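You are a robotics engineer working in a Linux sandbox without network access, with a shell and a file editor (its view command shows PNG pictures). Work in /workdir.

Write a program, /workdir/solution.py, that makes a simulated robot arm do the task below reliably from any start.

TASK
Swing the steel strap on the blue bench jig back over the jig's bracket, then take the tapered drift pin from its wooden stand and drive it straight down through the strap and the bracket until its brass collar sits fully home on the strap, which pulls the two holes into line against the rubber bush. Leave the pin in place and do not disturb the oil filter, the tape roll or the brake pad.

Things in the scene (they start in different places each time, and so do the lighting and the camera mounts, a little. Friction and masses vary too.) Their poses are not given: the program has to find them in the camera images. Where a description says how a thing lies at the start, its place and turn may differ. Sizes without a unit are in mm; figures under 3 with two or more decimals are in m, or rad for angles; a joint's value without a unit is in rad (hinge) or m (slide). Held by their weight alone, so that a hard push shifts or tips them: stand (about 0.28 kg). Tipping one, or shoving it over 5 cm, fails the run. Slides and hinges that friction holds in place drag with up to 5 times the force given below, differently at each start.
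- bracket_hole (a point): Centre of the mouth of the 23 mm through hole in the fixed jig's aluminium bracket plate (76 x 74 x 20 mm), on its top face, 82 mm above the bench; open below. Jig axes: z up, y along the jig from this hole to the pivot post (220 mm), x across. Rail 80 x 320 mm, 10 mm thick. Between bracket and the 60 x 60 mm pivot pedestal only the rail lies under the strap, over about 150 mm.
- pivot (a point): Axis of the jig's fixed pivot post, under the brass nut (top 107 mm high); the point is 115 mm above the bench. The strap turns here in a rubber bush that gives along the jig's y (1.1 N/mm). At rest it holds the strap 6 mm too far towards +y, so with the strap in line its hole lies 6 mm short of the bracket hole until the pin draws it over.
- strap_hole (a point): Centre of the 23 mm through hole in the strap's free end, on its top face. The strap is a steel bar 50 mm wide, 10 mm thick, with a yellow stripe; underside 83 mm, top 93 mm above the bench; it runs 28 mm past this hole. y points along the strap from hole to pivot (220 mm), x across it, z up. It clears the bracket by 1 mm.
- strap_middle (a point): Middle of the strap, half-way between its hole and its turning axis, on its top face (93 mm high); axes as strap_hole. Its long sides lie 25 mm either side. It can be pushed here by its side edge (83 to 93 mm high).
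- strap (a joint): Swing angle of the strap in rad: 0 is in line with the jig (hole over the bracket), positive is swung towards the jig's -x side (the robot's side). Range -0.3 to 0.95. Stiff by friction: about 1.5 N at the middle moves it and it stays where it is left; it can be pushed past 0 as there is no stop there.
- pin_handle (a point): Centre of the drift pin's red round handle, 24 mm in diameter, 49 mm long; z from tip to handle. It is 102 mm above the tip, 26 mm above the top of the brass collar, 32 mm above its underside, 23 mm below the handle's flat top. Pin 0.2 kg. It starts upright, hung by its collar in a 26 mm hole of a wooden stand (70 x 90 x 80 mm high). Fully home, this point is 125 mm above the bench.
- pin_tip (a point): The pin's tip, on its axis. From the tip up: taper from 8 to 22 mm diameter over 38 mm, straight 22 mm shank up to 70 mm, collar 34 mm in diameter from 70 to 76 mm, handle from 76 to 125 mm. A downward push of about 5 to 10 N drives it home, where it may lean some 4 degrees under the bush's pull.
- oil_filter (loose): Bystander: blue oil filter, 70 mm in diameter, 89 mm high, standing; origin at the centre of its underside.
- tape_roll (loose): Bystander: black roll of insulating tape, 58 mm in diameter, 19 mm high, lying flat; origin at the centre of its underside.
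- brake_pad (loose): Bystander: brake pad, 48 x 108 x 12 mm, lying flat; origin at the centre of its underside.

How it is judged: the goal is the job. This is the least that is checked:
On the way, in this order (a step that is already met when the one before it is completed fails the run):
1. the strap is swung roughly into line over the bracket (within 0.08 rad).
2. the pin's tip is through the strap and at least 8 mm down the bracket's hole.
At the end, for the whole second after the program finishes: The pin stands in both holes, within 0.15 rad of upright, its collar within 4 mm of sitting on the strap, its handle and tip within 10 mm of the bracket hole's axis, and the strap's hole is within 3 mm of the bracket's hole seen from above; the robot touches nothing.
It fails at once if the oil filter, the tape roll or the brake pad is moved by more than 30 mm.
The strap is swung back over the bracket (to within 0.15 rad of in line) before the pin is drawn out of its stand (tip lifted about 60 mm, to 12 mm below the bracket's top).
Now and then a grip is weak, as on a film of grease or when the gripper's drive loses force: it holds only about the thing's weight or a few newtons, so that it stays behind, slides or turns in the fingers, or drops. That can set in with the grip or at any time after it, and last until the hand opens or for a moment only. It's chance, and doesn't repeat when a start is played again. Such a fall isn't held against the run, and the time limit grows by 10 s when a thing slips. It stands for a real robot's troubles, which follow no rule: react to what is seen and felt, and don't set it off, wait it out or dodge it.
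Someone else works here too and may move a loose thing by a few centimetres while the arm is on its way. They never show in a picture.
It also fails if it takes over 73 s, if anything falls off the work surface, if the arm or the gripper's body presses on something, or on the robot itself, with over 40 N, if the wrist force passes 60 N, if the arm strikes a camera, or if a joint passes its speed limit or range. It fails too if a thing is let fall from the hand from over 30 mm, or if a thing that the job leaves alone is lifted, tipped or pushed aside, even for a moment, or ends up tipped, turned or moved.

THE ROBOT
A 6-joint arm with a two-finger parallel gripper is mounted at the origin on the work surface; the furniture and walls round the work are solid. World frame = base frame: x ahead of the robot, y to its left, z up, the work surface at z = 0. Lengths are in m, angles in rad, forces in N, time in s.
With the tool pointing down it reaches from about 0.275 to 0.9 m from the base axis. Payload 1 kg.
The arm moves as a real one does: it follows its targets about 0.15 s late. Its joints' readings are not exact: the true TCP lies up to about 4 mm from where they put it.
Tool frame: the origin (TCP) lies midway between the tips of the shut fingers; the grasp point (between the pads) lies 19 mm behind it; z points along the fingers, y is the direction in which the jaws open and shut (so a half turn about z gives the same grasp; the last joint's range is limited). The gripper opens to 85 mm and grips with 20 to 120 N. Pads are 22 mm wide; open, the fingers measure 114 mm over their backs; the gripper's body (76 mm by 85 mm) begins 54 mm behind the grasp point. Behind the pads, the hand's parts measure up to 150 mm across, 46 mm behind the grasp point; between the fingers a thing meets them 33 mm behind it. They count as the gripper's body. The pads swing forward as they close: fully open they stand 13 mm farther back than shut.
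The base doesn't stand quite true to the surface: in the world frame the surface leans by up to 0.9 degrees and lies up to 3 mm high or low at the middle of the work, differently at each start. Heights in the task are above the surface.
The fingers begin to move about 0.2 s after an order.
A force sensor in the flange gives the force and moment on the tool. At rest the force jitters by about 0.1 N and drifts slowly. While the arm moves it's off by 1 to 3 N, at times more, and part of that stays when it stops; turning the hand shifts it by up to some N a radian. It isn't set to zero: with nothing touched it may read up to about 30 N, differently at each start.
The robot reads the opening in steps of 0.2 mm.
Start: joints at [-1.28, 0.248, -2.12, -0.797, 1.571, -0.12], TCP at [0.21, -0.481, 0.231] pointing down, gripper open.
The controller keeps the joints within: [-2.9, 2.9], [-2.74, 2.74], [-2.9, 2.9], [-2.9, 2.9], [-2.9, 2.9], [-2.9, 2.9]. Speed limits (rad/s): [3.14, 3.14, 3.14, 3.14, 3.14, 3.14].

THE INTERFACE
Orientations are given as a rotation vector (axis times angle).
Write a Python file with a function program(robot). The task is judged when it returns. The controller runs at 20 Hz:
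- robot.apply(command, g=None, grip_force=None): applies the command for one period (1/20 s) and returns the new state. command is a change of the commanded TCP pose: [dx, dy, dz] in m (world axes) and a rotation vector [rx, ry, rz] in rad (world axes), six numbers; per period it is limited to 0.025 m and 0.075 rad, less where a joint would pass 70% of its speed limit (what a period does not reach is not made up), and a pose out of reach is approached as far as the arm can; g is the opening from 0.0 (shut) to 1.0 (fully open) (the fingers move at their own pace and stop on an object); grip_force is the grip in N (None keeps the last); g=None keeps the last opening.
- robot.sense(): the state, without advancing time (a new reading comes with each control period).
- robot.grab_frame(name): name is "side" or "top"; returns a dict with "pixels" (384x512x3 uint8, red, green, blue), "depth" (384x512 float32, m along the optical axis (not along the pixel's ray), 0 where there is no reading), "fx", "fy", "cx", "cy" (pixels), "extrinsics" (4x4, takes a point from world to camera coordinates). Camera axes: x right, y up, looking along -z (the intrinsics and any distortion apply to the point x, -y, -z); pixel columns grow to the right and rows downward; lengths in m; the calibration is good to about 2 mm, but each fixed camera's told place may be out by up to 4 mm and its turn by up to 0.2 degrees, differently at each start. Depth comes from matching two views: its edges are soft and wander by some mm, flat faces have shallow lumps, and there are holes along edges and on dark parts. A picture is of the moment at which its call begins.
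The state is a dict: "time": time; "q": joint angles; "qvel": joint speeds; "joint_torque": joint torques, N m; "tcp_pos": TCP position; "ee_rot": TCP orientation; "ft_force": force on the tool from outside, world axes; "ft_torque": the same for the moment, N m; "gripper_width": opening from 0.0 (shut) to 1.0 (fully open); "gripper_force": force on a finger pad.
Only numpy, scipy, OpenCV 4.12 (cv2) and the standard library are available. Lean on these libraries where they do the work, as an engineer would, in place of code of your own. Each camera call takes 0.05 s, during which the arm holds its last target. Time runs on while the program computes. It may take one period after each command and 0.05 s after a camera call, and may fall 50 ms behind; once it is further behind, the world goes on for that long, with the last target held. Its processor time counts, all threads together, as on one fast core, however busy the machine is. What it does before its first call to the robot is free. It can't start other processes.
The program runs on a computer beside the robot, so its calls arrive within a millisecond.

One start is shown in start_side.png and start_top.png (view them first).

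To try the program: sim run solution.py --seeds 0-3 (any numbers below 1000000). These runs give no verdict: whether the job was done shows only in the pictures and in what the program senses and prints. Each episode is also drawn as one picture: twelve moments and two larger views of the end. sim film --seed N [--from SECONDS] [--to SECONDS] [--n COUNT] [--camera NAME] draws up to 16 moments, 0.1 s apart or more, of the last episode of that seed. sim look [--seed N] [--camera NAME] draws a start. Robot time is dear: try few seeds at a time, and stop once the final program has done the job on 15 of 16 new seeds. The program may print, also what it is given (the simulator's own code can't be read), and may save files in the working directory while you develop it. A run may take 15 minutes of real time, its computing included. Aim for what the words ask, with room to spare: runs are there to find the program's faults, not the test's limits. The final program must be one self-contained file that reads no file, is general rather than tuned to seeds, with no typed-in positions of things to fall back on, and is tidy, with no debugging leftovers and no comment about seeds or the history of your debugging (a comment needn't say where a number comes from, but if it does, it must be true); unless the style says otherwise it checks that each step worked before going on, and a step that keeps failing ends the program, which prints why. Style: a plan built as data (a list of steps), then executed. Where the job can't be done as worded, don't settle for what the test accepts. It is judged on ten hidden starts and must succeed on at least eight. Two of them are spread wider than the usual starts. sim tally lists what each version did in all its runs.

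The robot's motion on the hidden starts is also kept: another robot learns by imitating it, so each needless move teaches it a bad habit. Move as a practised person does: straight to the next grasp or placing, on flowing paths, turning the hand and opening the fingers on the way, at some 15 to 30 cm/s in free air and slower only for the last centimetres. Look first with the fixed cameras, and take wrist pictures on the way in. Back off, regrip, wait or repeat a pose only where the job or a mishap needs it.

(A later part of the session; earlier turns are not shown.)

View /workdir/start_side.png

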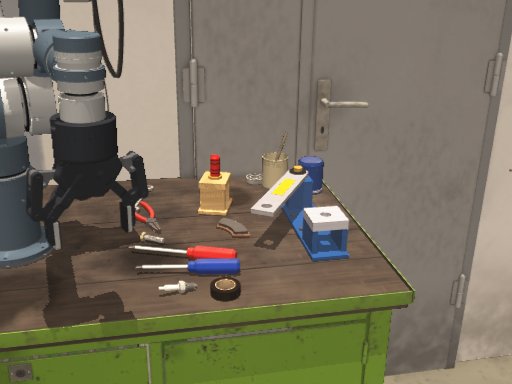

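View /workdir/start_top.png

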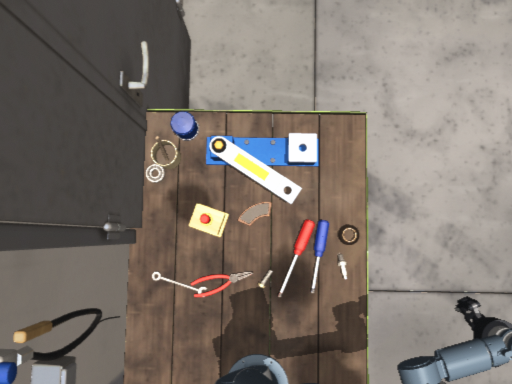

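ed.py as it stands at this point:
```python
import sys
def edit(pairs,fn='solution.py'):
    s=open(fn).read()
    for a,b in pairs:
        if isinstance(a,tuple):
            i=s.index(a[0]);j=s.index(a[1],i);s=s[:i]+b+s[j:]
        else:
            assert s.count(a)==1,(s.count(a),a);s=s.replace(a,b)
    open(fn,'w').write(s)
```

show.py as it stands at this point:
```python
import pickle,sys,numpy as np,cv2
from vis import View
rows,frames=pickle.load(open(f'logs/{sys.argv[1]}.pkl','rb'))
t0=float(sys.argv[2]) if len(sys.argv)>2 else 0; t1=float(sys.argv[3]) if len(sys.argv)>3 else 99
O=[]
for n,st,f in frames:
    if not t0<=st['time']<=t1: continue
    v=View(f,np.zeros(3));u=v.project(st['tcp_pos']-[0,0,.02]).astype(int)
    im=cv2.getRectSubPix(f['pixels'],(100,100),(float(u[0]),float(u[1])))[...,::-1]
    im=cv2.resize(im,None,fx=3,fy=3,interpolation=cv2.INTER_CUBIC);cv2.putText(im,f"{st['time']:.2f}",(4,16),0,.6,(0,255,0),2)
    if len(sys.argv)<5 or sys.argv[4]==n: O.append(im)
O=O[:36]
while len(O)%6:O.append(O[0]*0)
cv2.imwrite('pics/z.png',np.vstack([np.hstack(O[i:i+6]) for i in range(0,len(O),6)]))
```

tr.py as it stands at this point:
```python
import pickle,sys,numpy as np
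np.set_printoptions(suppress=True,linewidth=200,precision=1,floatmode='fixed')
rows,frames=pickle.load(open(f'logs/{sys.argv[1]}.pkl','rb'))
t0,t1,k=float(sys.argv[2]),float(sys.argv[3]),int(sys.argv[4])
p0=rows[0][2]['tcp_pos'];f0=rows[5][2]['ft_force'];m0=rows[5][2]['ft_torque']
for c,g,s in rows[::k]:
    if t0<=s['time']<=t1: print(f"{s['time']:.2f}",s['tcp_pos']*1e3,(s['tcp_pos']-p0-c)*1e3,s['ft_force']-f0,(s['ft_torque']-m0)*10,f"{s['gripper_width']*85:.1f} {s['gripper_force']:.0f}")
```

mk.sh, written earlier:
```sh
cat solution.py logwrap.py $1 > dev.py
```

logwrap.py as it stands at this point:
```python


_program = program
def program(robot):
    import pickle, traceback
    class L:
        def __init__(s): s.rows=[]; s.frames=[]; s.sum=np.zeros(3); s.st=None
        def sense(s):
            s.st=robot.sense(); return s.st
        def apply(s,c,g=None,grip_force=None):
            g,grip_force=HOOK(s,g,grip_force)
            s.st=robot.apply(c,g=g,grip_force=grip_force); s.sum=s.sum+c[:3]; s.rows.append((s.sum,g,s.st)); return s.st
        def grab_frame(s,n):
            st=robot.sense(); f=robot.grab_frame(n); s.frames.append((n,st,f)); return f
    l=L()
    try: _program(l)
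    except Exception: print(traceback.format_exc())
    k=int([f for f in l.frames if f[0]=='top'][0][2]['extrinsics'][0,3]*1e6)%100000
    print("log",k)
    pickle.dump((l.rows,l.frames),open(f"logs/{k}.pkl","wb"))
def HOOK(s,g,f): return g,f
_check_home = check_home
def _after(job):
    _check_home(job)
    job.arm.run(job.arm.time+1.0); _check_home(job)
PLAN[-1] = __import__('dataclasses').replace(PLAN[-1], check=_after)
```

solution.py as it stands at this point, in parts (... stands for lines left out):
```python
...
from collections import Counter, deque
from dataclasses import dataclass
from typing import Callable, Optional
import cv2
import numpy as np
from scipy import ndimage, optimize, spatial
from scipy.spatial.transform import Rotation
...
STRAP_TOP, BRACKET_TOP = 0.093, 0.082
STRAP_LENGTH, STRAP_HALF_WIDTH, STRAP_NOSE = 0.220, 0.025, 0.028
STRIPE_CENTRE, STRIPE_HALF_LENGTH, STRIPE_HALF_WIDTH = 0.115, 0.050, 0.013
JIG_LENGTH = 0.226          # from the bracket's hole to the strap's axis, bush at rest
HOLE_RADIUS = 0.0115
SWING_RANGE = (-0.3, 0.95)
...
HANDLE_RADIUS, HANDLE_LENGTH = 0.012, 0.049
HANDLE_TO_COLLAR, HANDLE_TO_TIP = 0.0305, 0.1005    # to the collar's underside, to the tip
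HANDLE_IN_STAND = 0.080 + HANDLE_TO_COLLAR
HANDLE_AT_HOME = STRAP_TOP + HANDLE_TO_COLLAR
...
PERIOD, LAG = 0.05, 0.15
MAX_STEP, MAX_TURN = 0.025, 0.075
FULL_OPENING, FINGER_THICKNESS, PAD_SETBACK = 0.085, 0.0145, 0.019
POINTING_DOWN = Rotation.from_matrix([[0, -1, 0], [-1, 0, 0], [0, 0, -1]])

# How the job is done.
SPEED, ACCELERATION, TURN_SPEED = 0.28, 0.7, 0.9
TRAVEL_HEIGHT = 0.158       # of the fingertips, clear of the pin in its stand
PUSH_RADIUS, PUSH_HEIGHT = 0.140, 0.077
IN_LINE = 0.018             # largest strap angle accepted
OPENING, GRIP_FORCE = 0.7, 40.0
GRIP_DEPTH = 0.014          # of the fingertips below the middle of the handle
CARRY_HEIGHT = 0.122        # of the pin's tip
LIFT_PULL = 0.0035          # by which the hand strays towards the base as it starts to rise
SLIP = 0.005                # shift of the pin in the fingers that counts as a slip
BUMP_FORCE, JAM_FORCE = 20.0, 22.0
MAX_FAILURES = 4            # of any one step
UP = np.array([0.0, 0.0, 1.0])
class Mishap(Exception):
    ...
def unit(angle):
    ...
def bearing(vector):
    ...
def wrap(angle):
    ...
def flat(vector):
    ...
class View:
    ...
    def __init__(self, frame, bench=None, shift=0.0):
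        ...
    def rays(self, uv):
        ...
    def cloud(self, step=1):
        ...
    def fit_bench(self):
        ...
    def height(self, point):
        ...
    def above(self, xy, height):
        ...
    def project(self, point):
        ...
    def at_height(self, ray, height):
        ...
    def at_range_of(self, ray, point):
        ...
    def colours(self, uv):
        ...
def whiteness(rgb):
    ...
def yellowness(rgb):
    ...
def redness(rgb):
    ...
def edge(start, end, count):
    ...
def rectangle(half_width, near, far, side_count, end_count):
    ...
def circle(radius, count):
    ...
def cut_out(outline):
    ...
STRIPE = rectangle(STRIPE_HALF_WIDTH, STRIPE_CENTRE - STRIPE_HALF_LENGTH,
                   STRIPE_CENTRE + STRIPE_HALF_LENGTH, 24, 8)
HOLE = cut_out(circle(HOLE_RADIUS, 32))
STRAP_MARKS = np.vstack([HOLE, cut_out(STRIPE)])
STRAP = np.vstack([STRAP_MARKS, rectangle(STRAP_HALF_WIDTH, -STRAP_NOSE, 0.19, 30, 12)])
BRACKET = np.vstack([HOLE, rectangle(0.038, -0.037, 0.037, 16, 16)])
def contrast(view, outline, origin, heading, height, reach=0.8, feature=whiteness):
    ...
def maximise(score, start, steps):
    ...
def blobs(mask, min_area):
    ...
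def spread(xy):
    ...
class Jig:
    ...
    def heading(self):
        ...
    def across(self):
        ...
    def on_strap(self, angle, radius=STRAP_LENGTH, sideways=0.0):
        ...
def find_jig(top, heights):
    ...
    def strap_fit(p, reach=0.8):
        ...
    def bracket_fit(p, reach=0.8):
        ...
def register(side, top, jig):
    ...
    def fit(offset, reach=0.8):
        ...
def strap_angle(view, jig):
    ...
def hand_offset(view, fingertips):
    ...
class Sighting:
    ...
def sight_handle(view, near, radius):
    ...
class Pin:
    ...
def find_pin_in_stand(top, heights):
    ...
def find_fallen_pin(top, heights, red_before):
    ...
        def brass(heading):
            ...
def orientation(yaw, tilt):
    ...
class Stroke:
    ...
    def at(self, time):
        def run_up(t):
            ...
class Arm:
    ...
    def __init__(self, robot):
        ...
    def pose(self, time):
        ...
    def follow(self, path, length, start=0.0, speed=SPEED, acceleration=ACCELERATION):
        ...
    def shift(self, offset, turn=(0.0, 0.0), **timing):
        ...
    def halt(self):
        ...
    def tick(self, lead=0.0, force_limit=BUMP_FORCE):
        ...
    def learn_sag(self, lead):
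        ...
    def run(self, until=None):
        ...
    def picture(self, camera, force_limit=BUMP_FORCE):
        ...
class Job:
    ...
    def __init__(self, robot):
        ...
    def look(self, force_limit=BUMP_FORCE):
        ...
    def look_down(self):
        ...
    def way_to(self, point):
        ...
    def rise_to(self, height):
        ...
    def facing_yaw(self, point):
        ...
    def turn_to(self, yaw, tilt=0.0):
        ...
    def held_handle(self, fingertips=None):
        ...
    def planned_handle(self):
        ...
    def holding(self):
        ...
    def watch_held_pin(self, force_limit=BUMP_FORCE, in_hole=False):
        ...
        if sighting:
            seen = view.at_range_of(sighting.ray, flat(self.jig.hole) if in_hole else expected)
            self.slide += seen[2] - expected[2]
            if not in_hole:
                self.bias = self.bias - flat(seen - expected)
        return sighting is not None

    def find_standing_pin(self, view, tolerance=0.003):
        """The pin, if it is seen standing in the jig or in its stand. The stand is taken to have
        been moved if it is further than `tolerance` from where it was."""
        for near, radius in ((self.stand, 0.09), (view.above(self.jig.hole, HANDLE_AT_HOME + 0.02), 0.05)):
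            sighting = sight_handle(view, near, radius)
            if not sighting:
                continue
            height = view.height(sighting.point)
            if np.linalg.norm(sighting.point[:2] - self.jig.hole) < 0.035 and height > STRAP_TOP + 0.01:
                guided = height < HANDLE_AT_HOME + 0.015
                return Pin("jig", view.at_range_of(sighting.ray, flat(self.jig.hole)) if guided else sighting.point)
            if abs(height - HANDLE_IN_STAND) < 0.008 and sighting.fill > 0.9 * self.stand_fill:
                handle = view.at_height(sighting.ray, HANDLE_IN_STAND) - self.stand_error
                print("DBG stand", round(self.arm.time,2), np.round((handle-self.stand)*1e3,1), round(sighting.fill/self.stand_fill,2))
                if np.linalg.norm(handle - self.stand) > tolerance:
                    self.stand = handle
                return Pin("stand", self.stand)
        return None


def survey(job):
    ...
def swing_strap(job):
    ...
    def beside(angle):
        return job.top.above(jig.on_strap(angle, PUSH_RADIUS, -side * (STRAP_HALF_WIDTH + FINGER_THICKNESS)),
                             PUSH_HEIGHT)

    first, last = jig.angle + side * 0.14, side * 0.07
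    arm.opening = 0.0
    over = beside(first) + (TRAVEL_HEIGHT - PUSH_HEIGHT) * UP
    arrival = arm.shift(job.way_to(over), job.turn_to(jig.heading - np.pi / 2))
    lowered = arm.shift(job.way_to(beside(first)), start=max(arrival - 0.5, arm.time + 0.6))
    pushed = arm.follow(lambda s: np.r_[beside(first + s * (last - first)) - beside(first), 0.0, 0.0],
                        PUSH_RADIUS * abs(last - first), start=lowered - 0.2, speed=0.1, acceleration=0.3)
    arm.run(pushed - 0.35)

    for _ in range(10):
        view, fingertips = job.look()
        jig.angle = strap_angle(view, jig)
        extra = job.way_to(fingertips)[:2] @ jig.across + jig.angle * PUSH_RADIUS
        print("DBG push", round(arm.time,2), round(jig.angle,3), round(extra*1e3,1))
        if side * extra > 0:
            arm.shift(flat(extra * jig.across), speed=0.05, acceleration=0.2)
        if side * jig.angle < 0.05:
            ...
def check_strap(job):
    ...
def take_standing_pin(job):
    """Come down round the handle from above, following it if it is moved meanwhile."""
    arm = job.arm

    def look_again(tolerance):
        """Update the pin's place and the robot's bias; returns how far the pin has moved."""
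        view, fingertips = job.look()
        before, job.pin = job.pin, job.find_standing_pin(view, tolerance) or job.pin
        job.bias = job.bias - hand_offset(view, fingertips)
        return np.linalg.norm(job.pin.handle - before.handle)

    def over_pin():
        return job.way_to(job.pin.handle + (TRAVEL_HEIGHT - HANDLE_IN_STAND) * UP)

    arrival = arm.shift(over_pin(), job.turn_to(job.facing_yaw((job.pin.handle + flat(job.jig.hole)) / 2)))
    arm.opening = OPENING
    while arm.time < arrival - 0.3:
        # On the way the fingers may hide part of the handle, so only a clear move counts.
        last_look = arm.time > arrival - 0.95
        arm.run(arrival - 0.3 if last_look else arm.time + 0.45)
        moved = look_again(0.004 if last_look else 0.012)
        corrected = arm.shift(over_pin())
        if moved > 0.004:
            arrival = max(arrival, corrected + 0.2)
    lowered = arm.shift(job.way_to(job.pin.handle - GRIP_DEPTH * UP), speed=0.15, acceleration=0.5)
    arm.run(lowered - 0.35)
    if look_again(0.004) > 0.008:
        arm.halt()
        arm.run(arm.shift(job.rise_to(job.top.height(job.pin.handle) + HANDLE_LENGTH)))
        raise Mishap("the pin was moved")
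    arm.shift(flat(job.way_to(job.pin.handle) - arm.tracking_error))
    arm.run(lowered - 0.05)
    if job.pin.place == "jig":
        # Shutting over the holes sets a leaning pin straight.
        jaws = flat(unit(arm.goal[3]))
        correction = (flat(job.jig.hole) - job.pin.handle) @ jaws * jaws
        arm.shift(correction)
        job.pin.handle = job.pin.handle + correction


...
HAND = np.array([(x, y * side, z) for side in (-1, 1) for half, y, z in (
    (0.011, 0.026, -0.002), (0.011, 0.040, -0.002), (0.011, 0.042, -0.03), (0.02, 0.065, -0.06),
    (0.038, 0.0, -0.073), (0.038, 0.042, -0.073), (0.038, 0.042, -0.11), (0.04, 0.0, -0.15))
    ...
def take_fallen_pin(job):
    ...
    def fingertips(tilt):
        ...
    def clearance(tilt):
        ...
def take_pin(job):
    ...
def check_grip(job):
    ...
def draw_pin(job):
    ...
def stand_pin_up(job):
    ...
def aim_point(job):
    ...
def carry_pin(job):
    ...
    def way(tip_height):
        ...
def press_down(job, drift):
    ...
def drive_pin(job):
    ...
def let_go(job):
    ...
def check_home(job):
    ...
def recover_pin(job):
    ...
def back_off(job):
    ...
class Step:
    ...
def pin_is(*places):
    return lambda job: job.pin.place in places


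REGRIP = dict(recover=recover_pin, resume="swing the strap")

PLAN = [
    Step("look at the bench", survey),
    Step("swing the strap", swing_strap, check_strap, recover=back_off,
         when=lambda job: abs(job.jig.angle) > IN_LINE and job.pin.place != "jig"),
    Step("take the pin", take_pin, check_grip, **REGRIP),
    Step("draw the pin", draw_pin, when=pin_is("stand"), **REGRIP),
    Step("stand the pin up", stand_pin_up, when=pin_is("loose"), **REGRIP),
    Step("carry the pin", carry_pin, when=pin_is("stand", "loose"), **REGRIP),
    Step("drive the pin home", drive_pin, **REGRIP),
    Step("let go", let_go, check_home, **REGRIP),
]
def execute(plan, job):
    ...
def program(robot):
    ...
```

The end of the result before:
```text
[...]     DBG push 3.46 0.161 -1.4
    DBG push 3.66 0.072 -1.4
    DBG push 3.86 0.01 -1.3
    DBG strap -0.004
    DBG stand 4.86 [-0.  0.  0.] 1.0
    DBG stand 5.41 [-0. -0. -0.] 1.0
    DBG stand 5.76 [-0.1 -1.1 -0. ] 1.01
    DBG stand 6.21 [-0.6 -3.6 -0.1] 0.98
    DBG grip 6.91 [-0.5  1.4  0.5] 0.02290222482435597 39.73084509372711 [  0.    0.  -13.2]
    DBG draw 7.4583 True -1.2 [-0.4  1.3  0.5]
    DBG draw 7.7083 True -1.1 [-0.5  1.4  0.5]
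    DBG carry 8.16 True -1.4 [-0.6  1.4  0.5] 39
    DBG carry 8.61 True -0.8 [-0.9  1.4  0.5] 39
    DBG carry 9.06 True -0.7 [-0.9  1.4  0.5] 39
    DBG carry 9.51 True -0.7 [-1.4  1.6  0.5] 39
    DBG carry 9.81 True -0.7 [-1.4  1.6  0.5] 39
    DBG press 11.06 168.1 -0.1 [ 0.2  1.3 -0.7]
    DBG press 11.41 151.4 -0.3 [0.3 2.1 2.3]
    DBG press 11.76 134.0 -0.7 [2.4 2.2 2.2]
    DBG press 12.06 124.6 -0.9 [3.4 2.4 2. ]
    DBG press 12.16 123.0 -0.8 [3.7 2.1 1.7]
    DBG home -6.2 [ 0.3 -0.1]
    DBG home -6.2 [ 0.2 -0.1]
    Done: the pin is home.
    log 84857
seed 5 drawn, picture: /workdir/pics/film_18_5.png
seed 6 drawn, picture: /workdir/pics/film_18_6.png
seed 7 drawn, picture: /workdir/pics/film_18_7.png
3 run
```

```bash
cd /workdir; cat > e2.py <<'E'
from ed import edit
edit([
("""        if side * extra > 0:
            arm.shift(flat(extra * jig.across), speed=0.05, acceleration=0.2)
""","""        arm.shift(flat((extra + side * PUSH_GIVE) * jig.across), speed=0.05, acceleration=0.2)
"""),
("IN_LINE = 0.018 ","PUSH_GIVE = 0.001           # by which the loaded arm stops short\nIN_LINE = 0.018 "),
("""The stand is taken to have
        been moved if it is further than `tolerance` from where it was.\"\"\"""","""The side camera judges
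        distance less well than direction, so the stand's changes only by more than `tolerance`.\"\"\""""),
("tolerance=0.003):","tolerance=0.006):"),
("""                if np.linalg.norm(handle - self.stand) > tolerance:
                    self.stand = handle
""","""                moved = np.linalg.norm(handle - self.stand) > tolerance
                self.stand = view.at_range_of(sighting.ray, handle if moved else self.stand)
                self.stand = view.above(self.stand, HANDLE_IN_STAND)
"""),
(("    while arm.time < arrival - 0.3:","    lowered = arm.shift(job.way_to(job.pin"),'''    tolerance = 0.007
    while arm.time < arrival - 0.3:
        # On the way the fingers may hide part of the handle, so only a clear move counts.
        last_look = arm.time > arrival - 0.95
        arm.run(arrival - 0.3 if last_look else arm.time + 0.45)
        moved = look_again(tolerance if last_look else 0.012)
        corrected = arm.shift(over_pin())
        if moved > 0.007:
            arrival, tolerance = max(arrival, corrected + 0.3), 0.001
'''),
("look_again(0.004) > 0.008","look_again(0.009) > 0.009"),
])
E
python3 e2.py
cat > logwrap.py <<'E'


import dataclasses
CTX = dict(step=None, t0=0, job=None, n=Counter(), fired=None)
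def _wrap(step):
    def act(job):
        CTX.update(step=step.name, t0=job.arm.time, job=job); CTX['n'][step.name]+=1
        PRE(step.name, job)
        step.act(job)
    return dataclasses.replace(step, act=act)
PLAN[:] = [_wrap(s) for s in PLAN]
def PRE(name, job): pass
def HOOK(s,g,f): return g,f
_program = program
def program(robot):
    import pickle, traceback
    class L:
        def __init__(s): s.rows=[]; s.frames=[]; s.sum=np.zeros(3); s.st=None
        def sense(s):
            s.st=robot.sense(); return s.st
        def apply(s,c,g=None,grip_force=None):
            g,grip_force=HOOK(s,g,grip_force)
            s.st=robot.apply(c,g=g,grip_force=grip_force); s.sum=s.sum+c[:3]; s.rows.append((s.sum,g,s.st)); return s.st
        def grab_frame(s,n):
            st=robot.sense(); f=robot.grab_frame(n); s.frames.append((n,st,f)); return f
    l=L()
    try: _program(l)
    except BaseException: print(traceback.format_exc()[-600:])
    k=int([f for f in l.frames if f[0]=='top'][0][2]['extrinsics'][0,3]*1e6)%100000
    print("log",k)
    pickle.dump((l.rows,l.frames),open(f"logs/{k}.pkl","wb"))
E
cat > drop.sh <<'E'
# step, delay, open duration
cat > f.py <<F
def HOOK(s,g,f):
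    t=s.st['time']
    if CTX['fired'] is None and CTX['step']=="$1" and t-CTX['t0']>=$2: CTX['fired']=t
    if CTX['fired'] is not None and t-CTX['fired']<$3: return 0.33,f
    return g,f
F
sh mk.sh f.py
E
sh drop.sh "carry the pin" 0.55 0.3; sim run dev.py --seeds 8 | grep -v "DBG \(push\|stand\)"
```

View /workdir/pics/film_18_7.png

```text
seed 8: ran (22.81 s, 0.06 s of it while the program computed)
  peaks (forces smoothed over 0.04 s; joint_speed as a share of its limit): {'wrist_N': 6.37, 'joint_speed': 0.4}
  printed:
    DBG strap -0.003
    DBG grip 7.01 [ 0.9 -1.7 -1.2] 0.02290222482435597 39.57790050901167 [ -0.7   0.  -13.2]
    DBG draw 7.5583 True -2.6 [ 1.1 -1.7 -1.2]
    DBG draw 7.8083 True -2.3 [ 0.9 -1.7 -1.2]
    DBG carry 8.26 True -1.6 [ 1.2 -1.7 -1.2] 39
    DBG carry 8.71 True -7.9 [ 1.5 -1.8 -1.2] 0
    DBG carry 9.06 False -7.9 [ 1.5 -1.8 -1.2] 0
    9.1 s, carry the pin: the pin slipped out of the fingers
    DBG fallen Pin(place='loose', handle=array([ 0.52217095, -0.12069904,  0.01515686]), heading=np.float64(1.913568086536368)) 0.5235987755982988 -0.04668440588572569
    DBG grip 14.46 [ 1.5 -1.8 -1.2] 0.021931791569086652 39.28383578910143 [ 6.6  0.  -1.8]
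    DBG carry 17.56 True -8.5 [ 1.1 -1.7 -1.2] 39
    DBG carry 18.21 True -8.8 [ 0.6 -1.5 -1.2] 39
    DBG press 19.46 167.8 -8.5 [0.8 0.7 0.2]
    DBG press 19.81 151.0 -9.0 [-3.   2.7  4.8]
    DBG press 20.16 132.6 -8.3 [-2.9  1.8  3.2]
    DBG press 20.46 125.1 -8.7 [-0.8  1.1  3.4]
    DBG press 20.56 123.2 -8.7 [-0.9  2.1  3.3]
    DBG home -0.0 [ 0.4 -0.1]
    Done: the pin is home.
    log 5981
seed 8 drawn, picture: /workdir/pics/film_19_8.png
1 run
```

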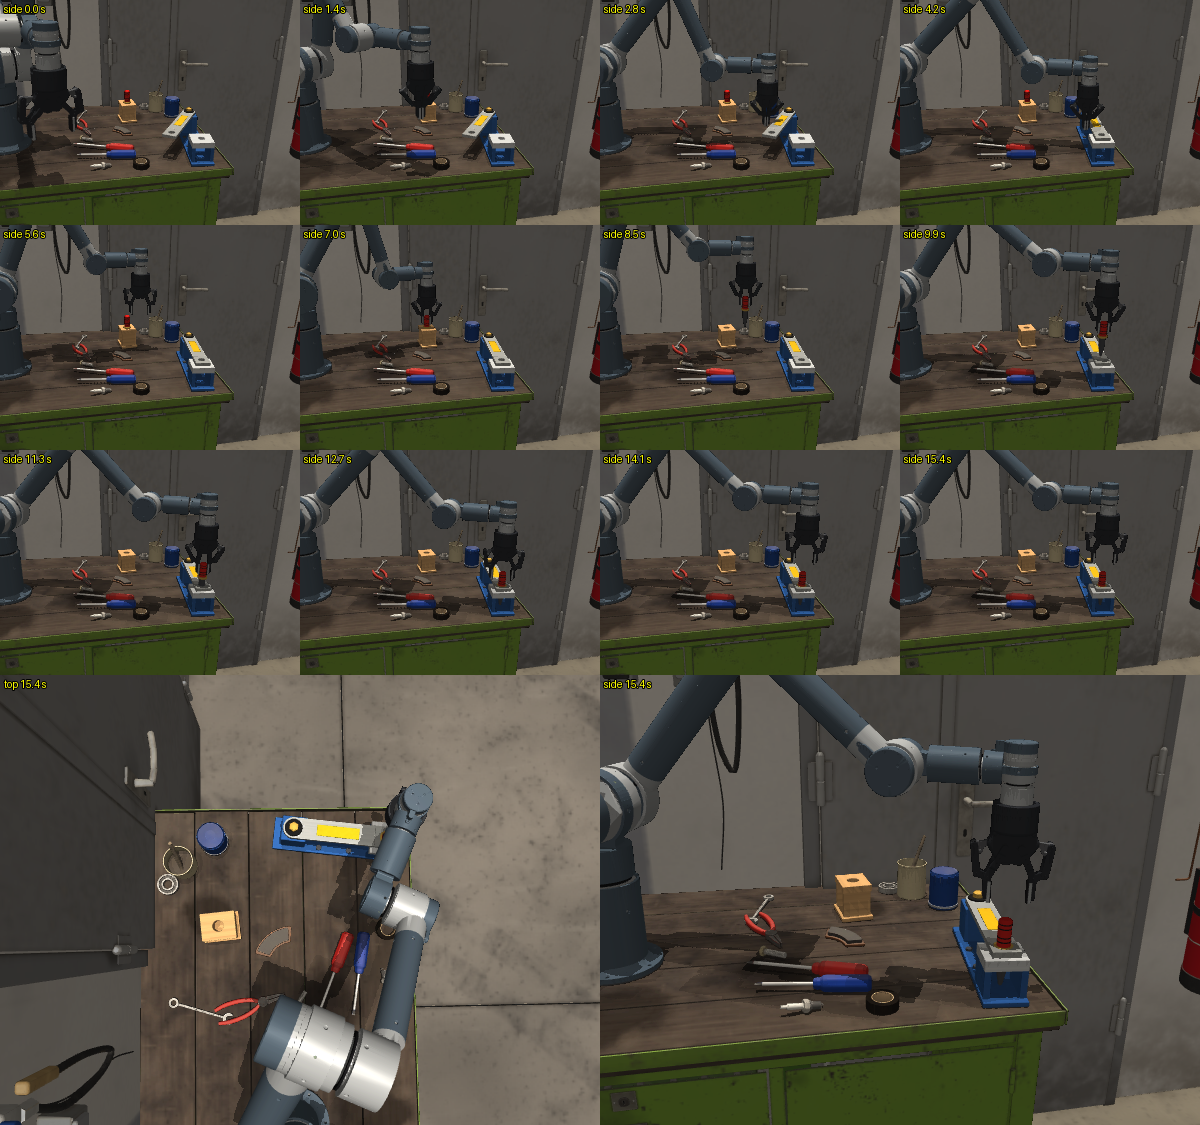

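View /workdir/pics/film_19_8.png

```bash
cd /workdir; python3 show.py 5981 8.5; python3 tr.py 5981 11.5 22 3; sim tally | tail -3
```

View /workdir/pics/z.png

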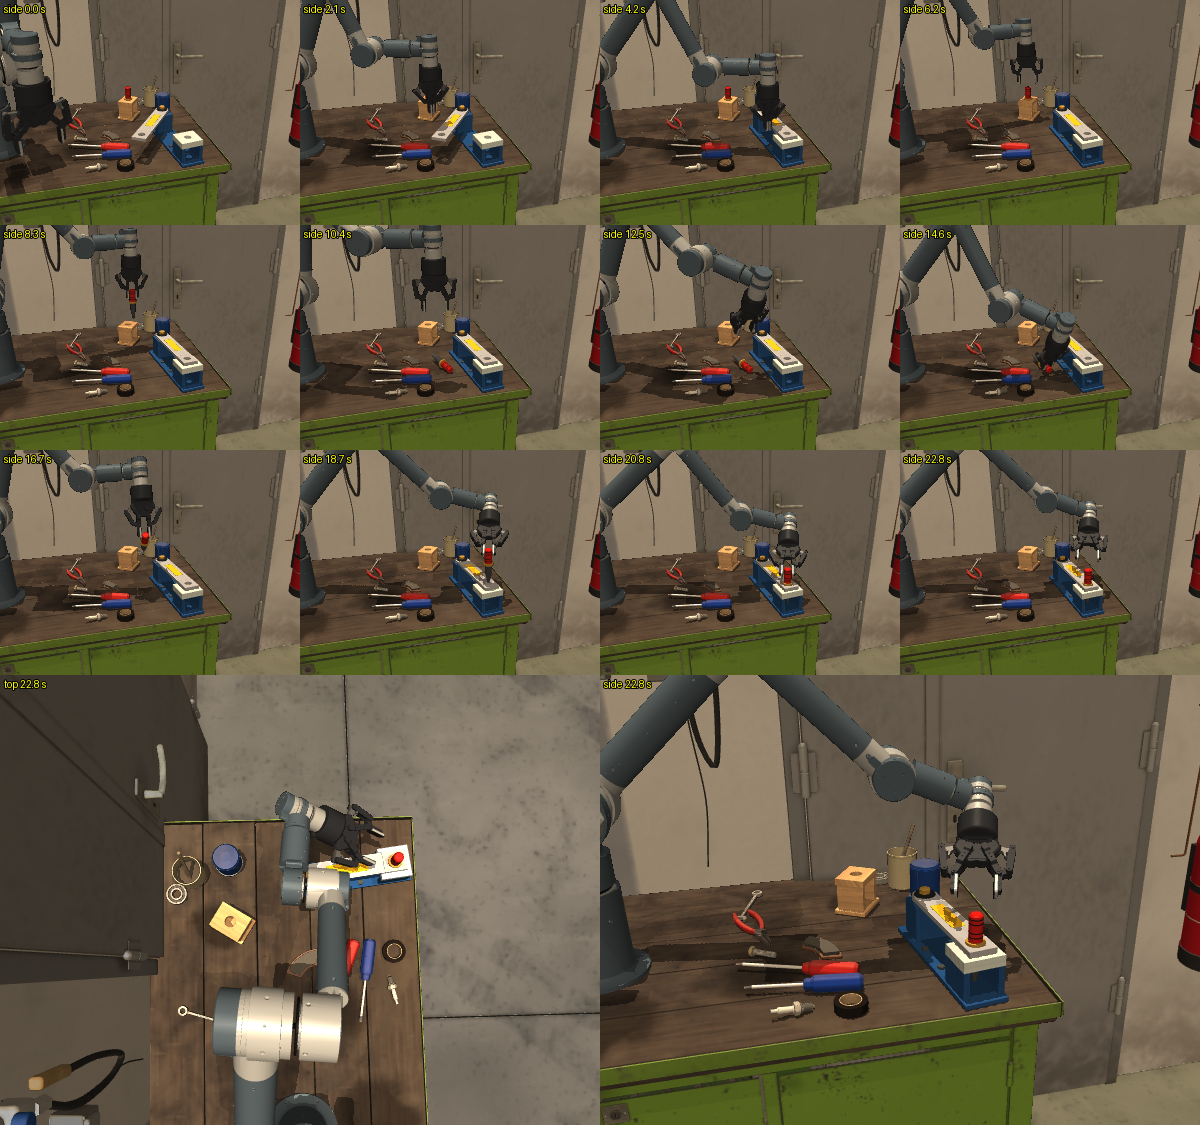

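```text
11.56 [ 341.3 -294.9  235.8] [-24.4 -30.2  18.9] [ 1.2  2.0 -0.1] [-0.1 -0.5  0.3] 51.0 0
11.71 [ 368.8 -268.2  223.7] [-25.5 -31.6  19.2] [-1.0  0.8 -1.6] [-0.6 -0.4  0.4] 51.0 0
11.86 [ 397.2 -240.3  211.3] [-25.7 -31.9  19.1] [ 0.1  0.8 -1.7] [-1.1 -0.6  0.3] 51.0 0
12.01 [ 425.7 -212.3  198.8] [-25.7 -32.1  19.0] [ 0.9  1.3 -2.1] [-1.6 -0.7  0.2] 51.0 0
12.16 [ 454.3 -184.2  186.3] [-25.8 -32.2  18.8] [-1.7  2.4 -0.4] [-2.1 -0.9  0.2] 51.0 0
12.31 [ 482.7 -156.3  173.7] [-23.5 -30.0  17.5] [ 1.3  1.1 -0.9] [-2.4 -1.3  0.0] 51.0 0
12.46 [ 506.9 -132.2  162.5] [-12.1 -18.6  16.6] [ 3.2 -0.5 -1.1] [-2.6 -2.0 -0.3] 51.0 0
12.61 [ 519.0 -120.1  149.9] [-1.4 -7.8 28.9] [ 2.1 -0.3 -2.0] [-2.5 -2.0 -0.3] 51.0 0
12.76 [ 522.6 -118.5  126.2] [ 2.3 -6.2 35.2] [ 2.4  0.0 -1.3] [-3.0 -1.7 -0.1] 51.0 0
12.91 [ 522.3 -117.9   96.2] [ 2.0 -5.6 35.2] [ 2.8 -0.3 -4.3] [-3.1 -1.7 -0.0] 51.0 0
13.06 [ 522.6 -118.0   66.3] [ 2.3 -5.7 34.9] [ 2.3 -1.4 -2.8] [-3.1 -1.8  0.0] 51.0 0
13.21 [ 522.0 -117.7   37.8] [ 1.6 -5.5 22.5] [ 0.5 -1.2 -4.8] [-3.4 -1.8  0.0] 51.0 0
13.36 [ 521.4 -117.4   23.5] [ 1.1 -5.1  9.0] [ 1.5 -0.5 -3.4] [-3.2 -1.7 -0.0] 51.0 0
13.51 [ 522.3 -117.8   22.5] [ 1.9 -5.5  8.7] [ 0.8 -0.7 -2.1] [-2.8 -0.6  0.7] 51.0 0
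13.66 [ 522.4 -117.9   21.3] [ 2.1 -5.6 10.6] [-0.3 -0.4 -0.9] [-2.6 -0.3  1.0] 51.0 0
13.81 [ 521.7 -117.7   18.0] [ 1.5 -5.5 10.3] [-0.5 -0.7 -0.3] [-2.6  0.7  1.7] 51.0 0
13.96 [ 522.1 -117.6   15.2] [ 1.8 -5.4 10.4] [-2.3 -1.3  1.6] [-1.3  0.3  2.0] 51.0 0
14.11 [ 521.6 -117.2   12.5] [ 0.7 -4.7  2.9] [-2.2 -0.2 -0.3] [-1.9 -0.1  1.3] 51.0 0
14.26 [ 521.1 -116.8   13.7] [ 0.2 -4.3  3.8] [-0.5 -1.5 -1.5] [-3.3 -0.0  0.9] 45.2 0
14.41 [ 521.6 -116.5   15.5] [ 0.7 -3.9  5.5] [ 2.2 -2.0 -4.3] [-5.0 -3.4 -1.5] 22.9 14
14.56 [ 521.6 -116.6   16.2] [ 0.6 -4.0  4.2] [ 1.5 -0.2 -4.0] [-4.7 -2.1 -0.1] 21.9 39
14.71 [ 520.9 -116.4   20.5] [ -0.1  -3.8 -11.1] [ 1.7 -0.5 -6.3] [-5.8 -2.5 -0.0] 21.9 39
14.86 [ 522.1 -116.9   41.9] [  1.1  -4.3 -19.6] [ 0.6 -1.3 -5.9] [-5.5 -2.6 -0.1] 21.9 39
15.01 [ 522.7 -117.2   71.1] [  1.7  -4.6 -20.4] [ 1.0 -1.7 -2.9] [-5.3 -2.5  0.0] 21.9 39
15.16 [ 522.7 -117.2  101.1] [  1.6  -4.6 -20.5] [ 2.1 -0.1 -5.7] [-5.3 -2.4  0.0] 21.9 39
15.31 [ 522.4 -117.1  131.0] [  1.4  -4.4 -20.5] [ 1.7  0.6 -6.3] [-5.2 -2.4 -0.0] 21.9 39
15.46 [ 522.4 -117.1  161.0] [  1.4  -4.5 -20.5] [ 1.1 -0.8 -4.1] [-5.2 -2.4 -0.1] 21.9 39
15.61 [ 522.7 -118.0  191.1] [  1.6  -5.4 -16.8] [ 1.7  0.4 -5.0] [-5.4 -2.0  0.2] 21.9 39
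15.76 [ 523.4 -118.2  216.3] [ 2.4 -5.5  1.4] [ 3.1 -2.1 -4.6] [-3.8 -1.6  0.1] 21.9 39
15.91 [ 522.5 -117.5  223.0] [ 1.5 -4.8  8.1] [ 2.1 -0.7 -3.4] [-2.8 -1.2  0.2] 21.9 39
16.06 [ 522.0 -117.1  223.2] [ 1.0 -4.4  8.4] [ 0.8 -0.3 -3.0] [-1.4 -0.8  0.1] 21.9 39
16.21 [ 522.1 -116.9  223.1] [ 1.0 -4.2  8.3] [ 0.9  0.2 -2.4] [ 0.0 -0.6  0.2] 21.9 39
16.36 [ 522.4 -116.8  225.1] [ 1.4 -4.1 10.4] [ 1.1  1.2 -1.8] [ 1.5 -0.3  0.2] 21.9 39
16.51 [ 522.5 -116.6  225.3] [ 1.4 -3.9 10.7] [-0.4  2.6 -2.5] [ 2.9 -0.5  0.3] 21.9 39
16.66 [ 522.6 -116.5  224.9] [ 1.5 -3.8 10.5] [-0.4  2.4 -2.6] [ 4.3 -0.7  0.4] 21.9 39
16.81 [ 521.7 -116.2  223.8] [ 0.6 -3.4  9.4] [ 0.1  2.7 -0.7] [ 6.0 -1.0  0.4] 21.9 39
16.96 [ 521.5 -116.2  223.3] [ 0.4 -3.4  9.0] [ 0.4  4.8 -0.4] [ 6.9 -1.5  0.5] 21.9 39
17.11 [ 521.3 -116.2  222.8] [ 0.1 -3.3  8.5] [0.3 5.1 0.2] [ 8.1 -2.1  0.5] 21.9 39
17.26 [ 521.2 -116.5  222.4] [-3.1 -0.2  8.3] [-0.1  5.7 -0.3] [ 9.2 -2.6  0.4] 21.9 39
17.41 [ 526.6 -121.5  222.0] [-14.9  12.7   9.0] [1.2 7.2 0.1] [10.5 -3.1 -0.0] 21.9 39
17.61 [ 555.6 -148.0  220.9] [-23.6  25.6   9.8] [ 2.0  4.1 -0.2] [ 9.1 -5.1  3.0] 21.9 39
17.76 [ 579.8 -175.0  219.2] [-27.8  28.6   2.0] [ 0.0  7.5 -1.9] [10.9 -3.8  0.3] 21.9 39
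17.91 [ 609.0 -204.6  223.9] [-19.6  20.9   8.7] [-1.3  5.1 -1.1] [ 9.4 -4.2  1.5] 21.9 39
18.06 [ 627.2 -225.0  220.8] [-7.3  6.8 12.0] [ 2.0  5.6 -1.4] [10.2 -4.2  1.3] 21.9 39
18.26 [ 634.6 -233.8  211.6] [ 0.6 -2.2 12.9] [ 1.5  5.6 -1.7] [10.6 -4.2  0.9] 21.9 39
18.41 [ 636.6 -235.5  206.8] [ 2.6 -3.8 14.2] [ 1.2  5.7 -0.7] [10.0 -4.0  0.9] 21.9 39
18.56 [ 636.3 -236.1  200.3] [ 2.3 -4.4 13.0] [ 0.9  5.6 -0.7] [10.5 -4.1  0.7] 21.9 39
18.71 [ 635.9 -236.5  194.5] [ 1.9 -4.8 12.5] [ 0.4  5.5 -1.2] [10.4 -4.0  0.7] 21.9 39
18.86 [ 635.7 -236.6  189.1] [ 1.7 -4.9 12.3] [ 0.7  5.7 -1.0] [10.5 -4.0  0.7] 21.9 39
19.01 [ 635.6 -236.6  183.8] [ 1.6 -5.0 12.2] [ 0.4  6.2 -0.3] [10.4 -4.1  0.7] 21.9 39
19.16 [ 636.0 -237.0  179.5] [ 2.1 -5.1 14.1] [ 0.2  5.1 -0.6] [ 9.5 -3.5  0.6] 21.9 39
19.31 [ 635.5 -237.3  171.9] [ 1.7 -4.5 15.5] [ 1.3  5.7 -1.0] [ 9.4 -3.5  0.6] 21.9 39
19.51 [ 635.1 -238.5  160.3] [ 1.4 -4.7 13.0] [ 1.0  5.5 -0.4] [ 8.1 -2.6  0.1] 21.9 39
19.66 [ 635.7 -239.3  154.9] [ 2.2 -5.0 16.5] [-1.8  6.8  2.9] [ 5.9  1.7 -3.1] 21.9 39
19.86 [ 634.6 -239.5  142.7] [ 1.7 -5.6 13.2] [-1.6  5.0  2.6] [ 4.5  1.7 -2.9] 21.9 39
20.01 [ 634.5 -239.3  136.5] [ 2.1 -5.5 13.9] [-1.8  5.9  2.1] [ 5.0  2.2 -3.7] 21.9 39
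20.21 [ 634.0 -239.1  128.5] [ 1.9 -5.5 10.4] [0.2 6.3 1.1] [ 5.2 -0.8 -0.9] 21.9 39
20.36 [ 634.0 -239.0  125.8] [ 2.0 -5.5 10.1] [0.3 5.8 2.2] [ 4.7 -0.6 -0.9] 21.9 39
20.61 [ 634.0 -238.9  123.9] [ 2.0 -5.5  8.2] [0.9 6.7 2.8] [ 3.6 -1.1  0.3] 21.9 39
20.76 [ 633.9 -238.9  123.8] [ 2.0 -5.5  8.1] [0.8 6.6 2.7] [ 3.3 -1.6  1.1] 21.9 39
20.91 [ 632.5 -238.3  121.3] [ 0.5 -5.1  5.4] [0.8 5.9 0.5] [ 7.8 -3.0  0.6] 42.5 0
21.06 [ 632.4 -238.0  121.2] [ -3.3 -14.9  -0.8] [0.0 5.4 1.3] [ 6.9 -3.0  1.0] 59.4 0
21.21 [ 634.7 -226.0  125.3] [ -9.3 -26.2 -11.1] [2.4 3.9 0.1] [ 7.5 -3.0  0.6] 59.6 0
21.36 [ 644.2 -204.9  140.0] [ -5.0 -19.5  -5.2] [-0.8  7.2 -0.3] [ 7.5 -3.0  0.7] 59.6 0
version 5, dev.py: 3 runs, on seeds 5-7; peak wrist force 7 N, highest fall 0 mm, largest shift of a thing to be left alone 5 mm
version 6, dev.py: 1 runs, on seeds 8; peak wrist force 6 N, highest fall 98 mm, largest shift of a thing to be left alone 1 mm
The program as it stands hasn't run.
```

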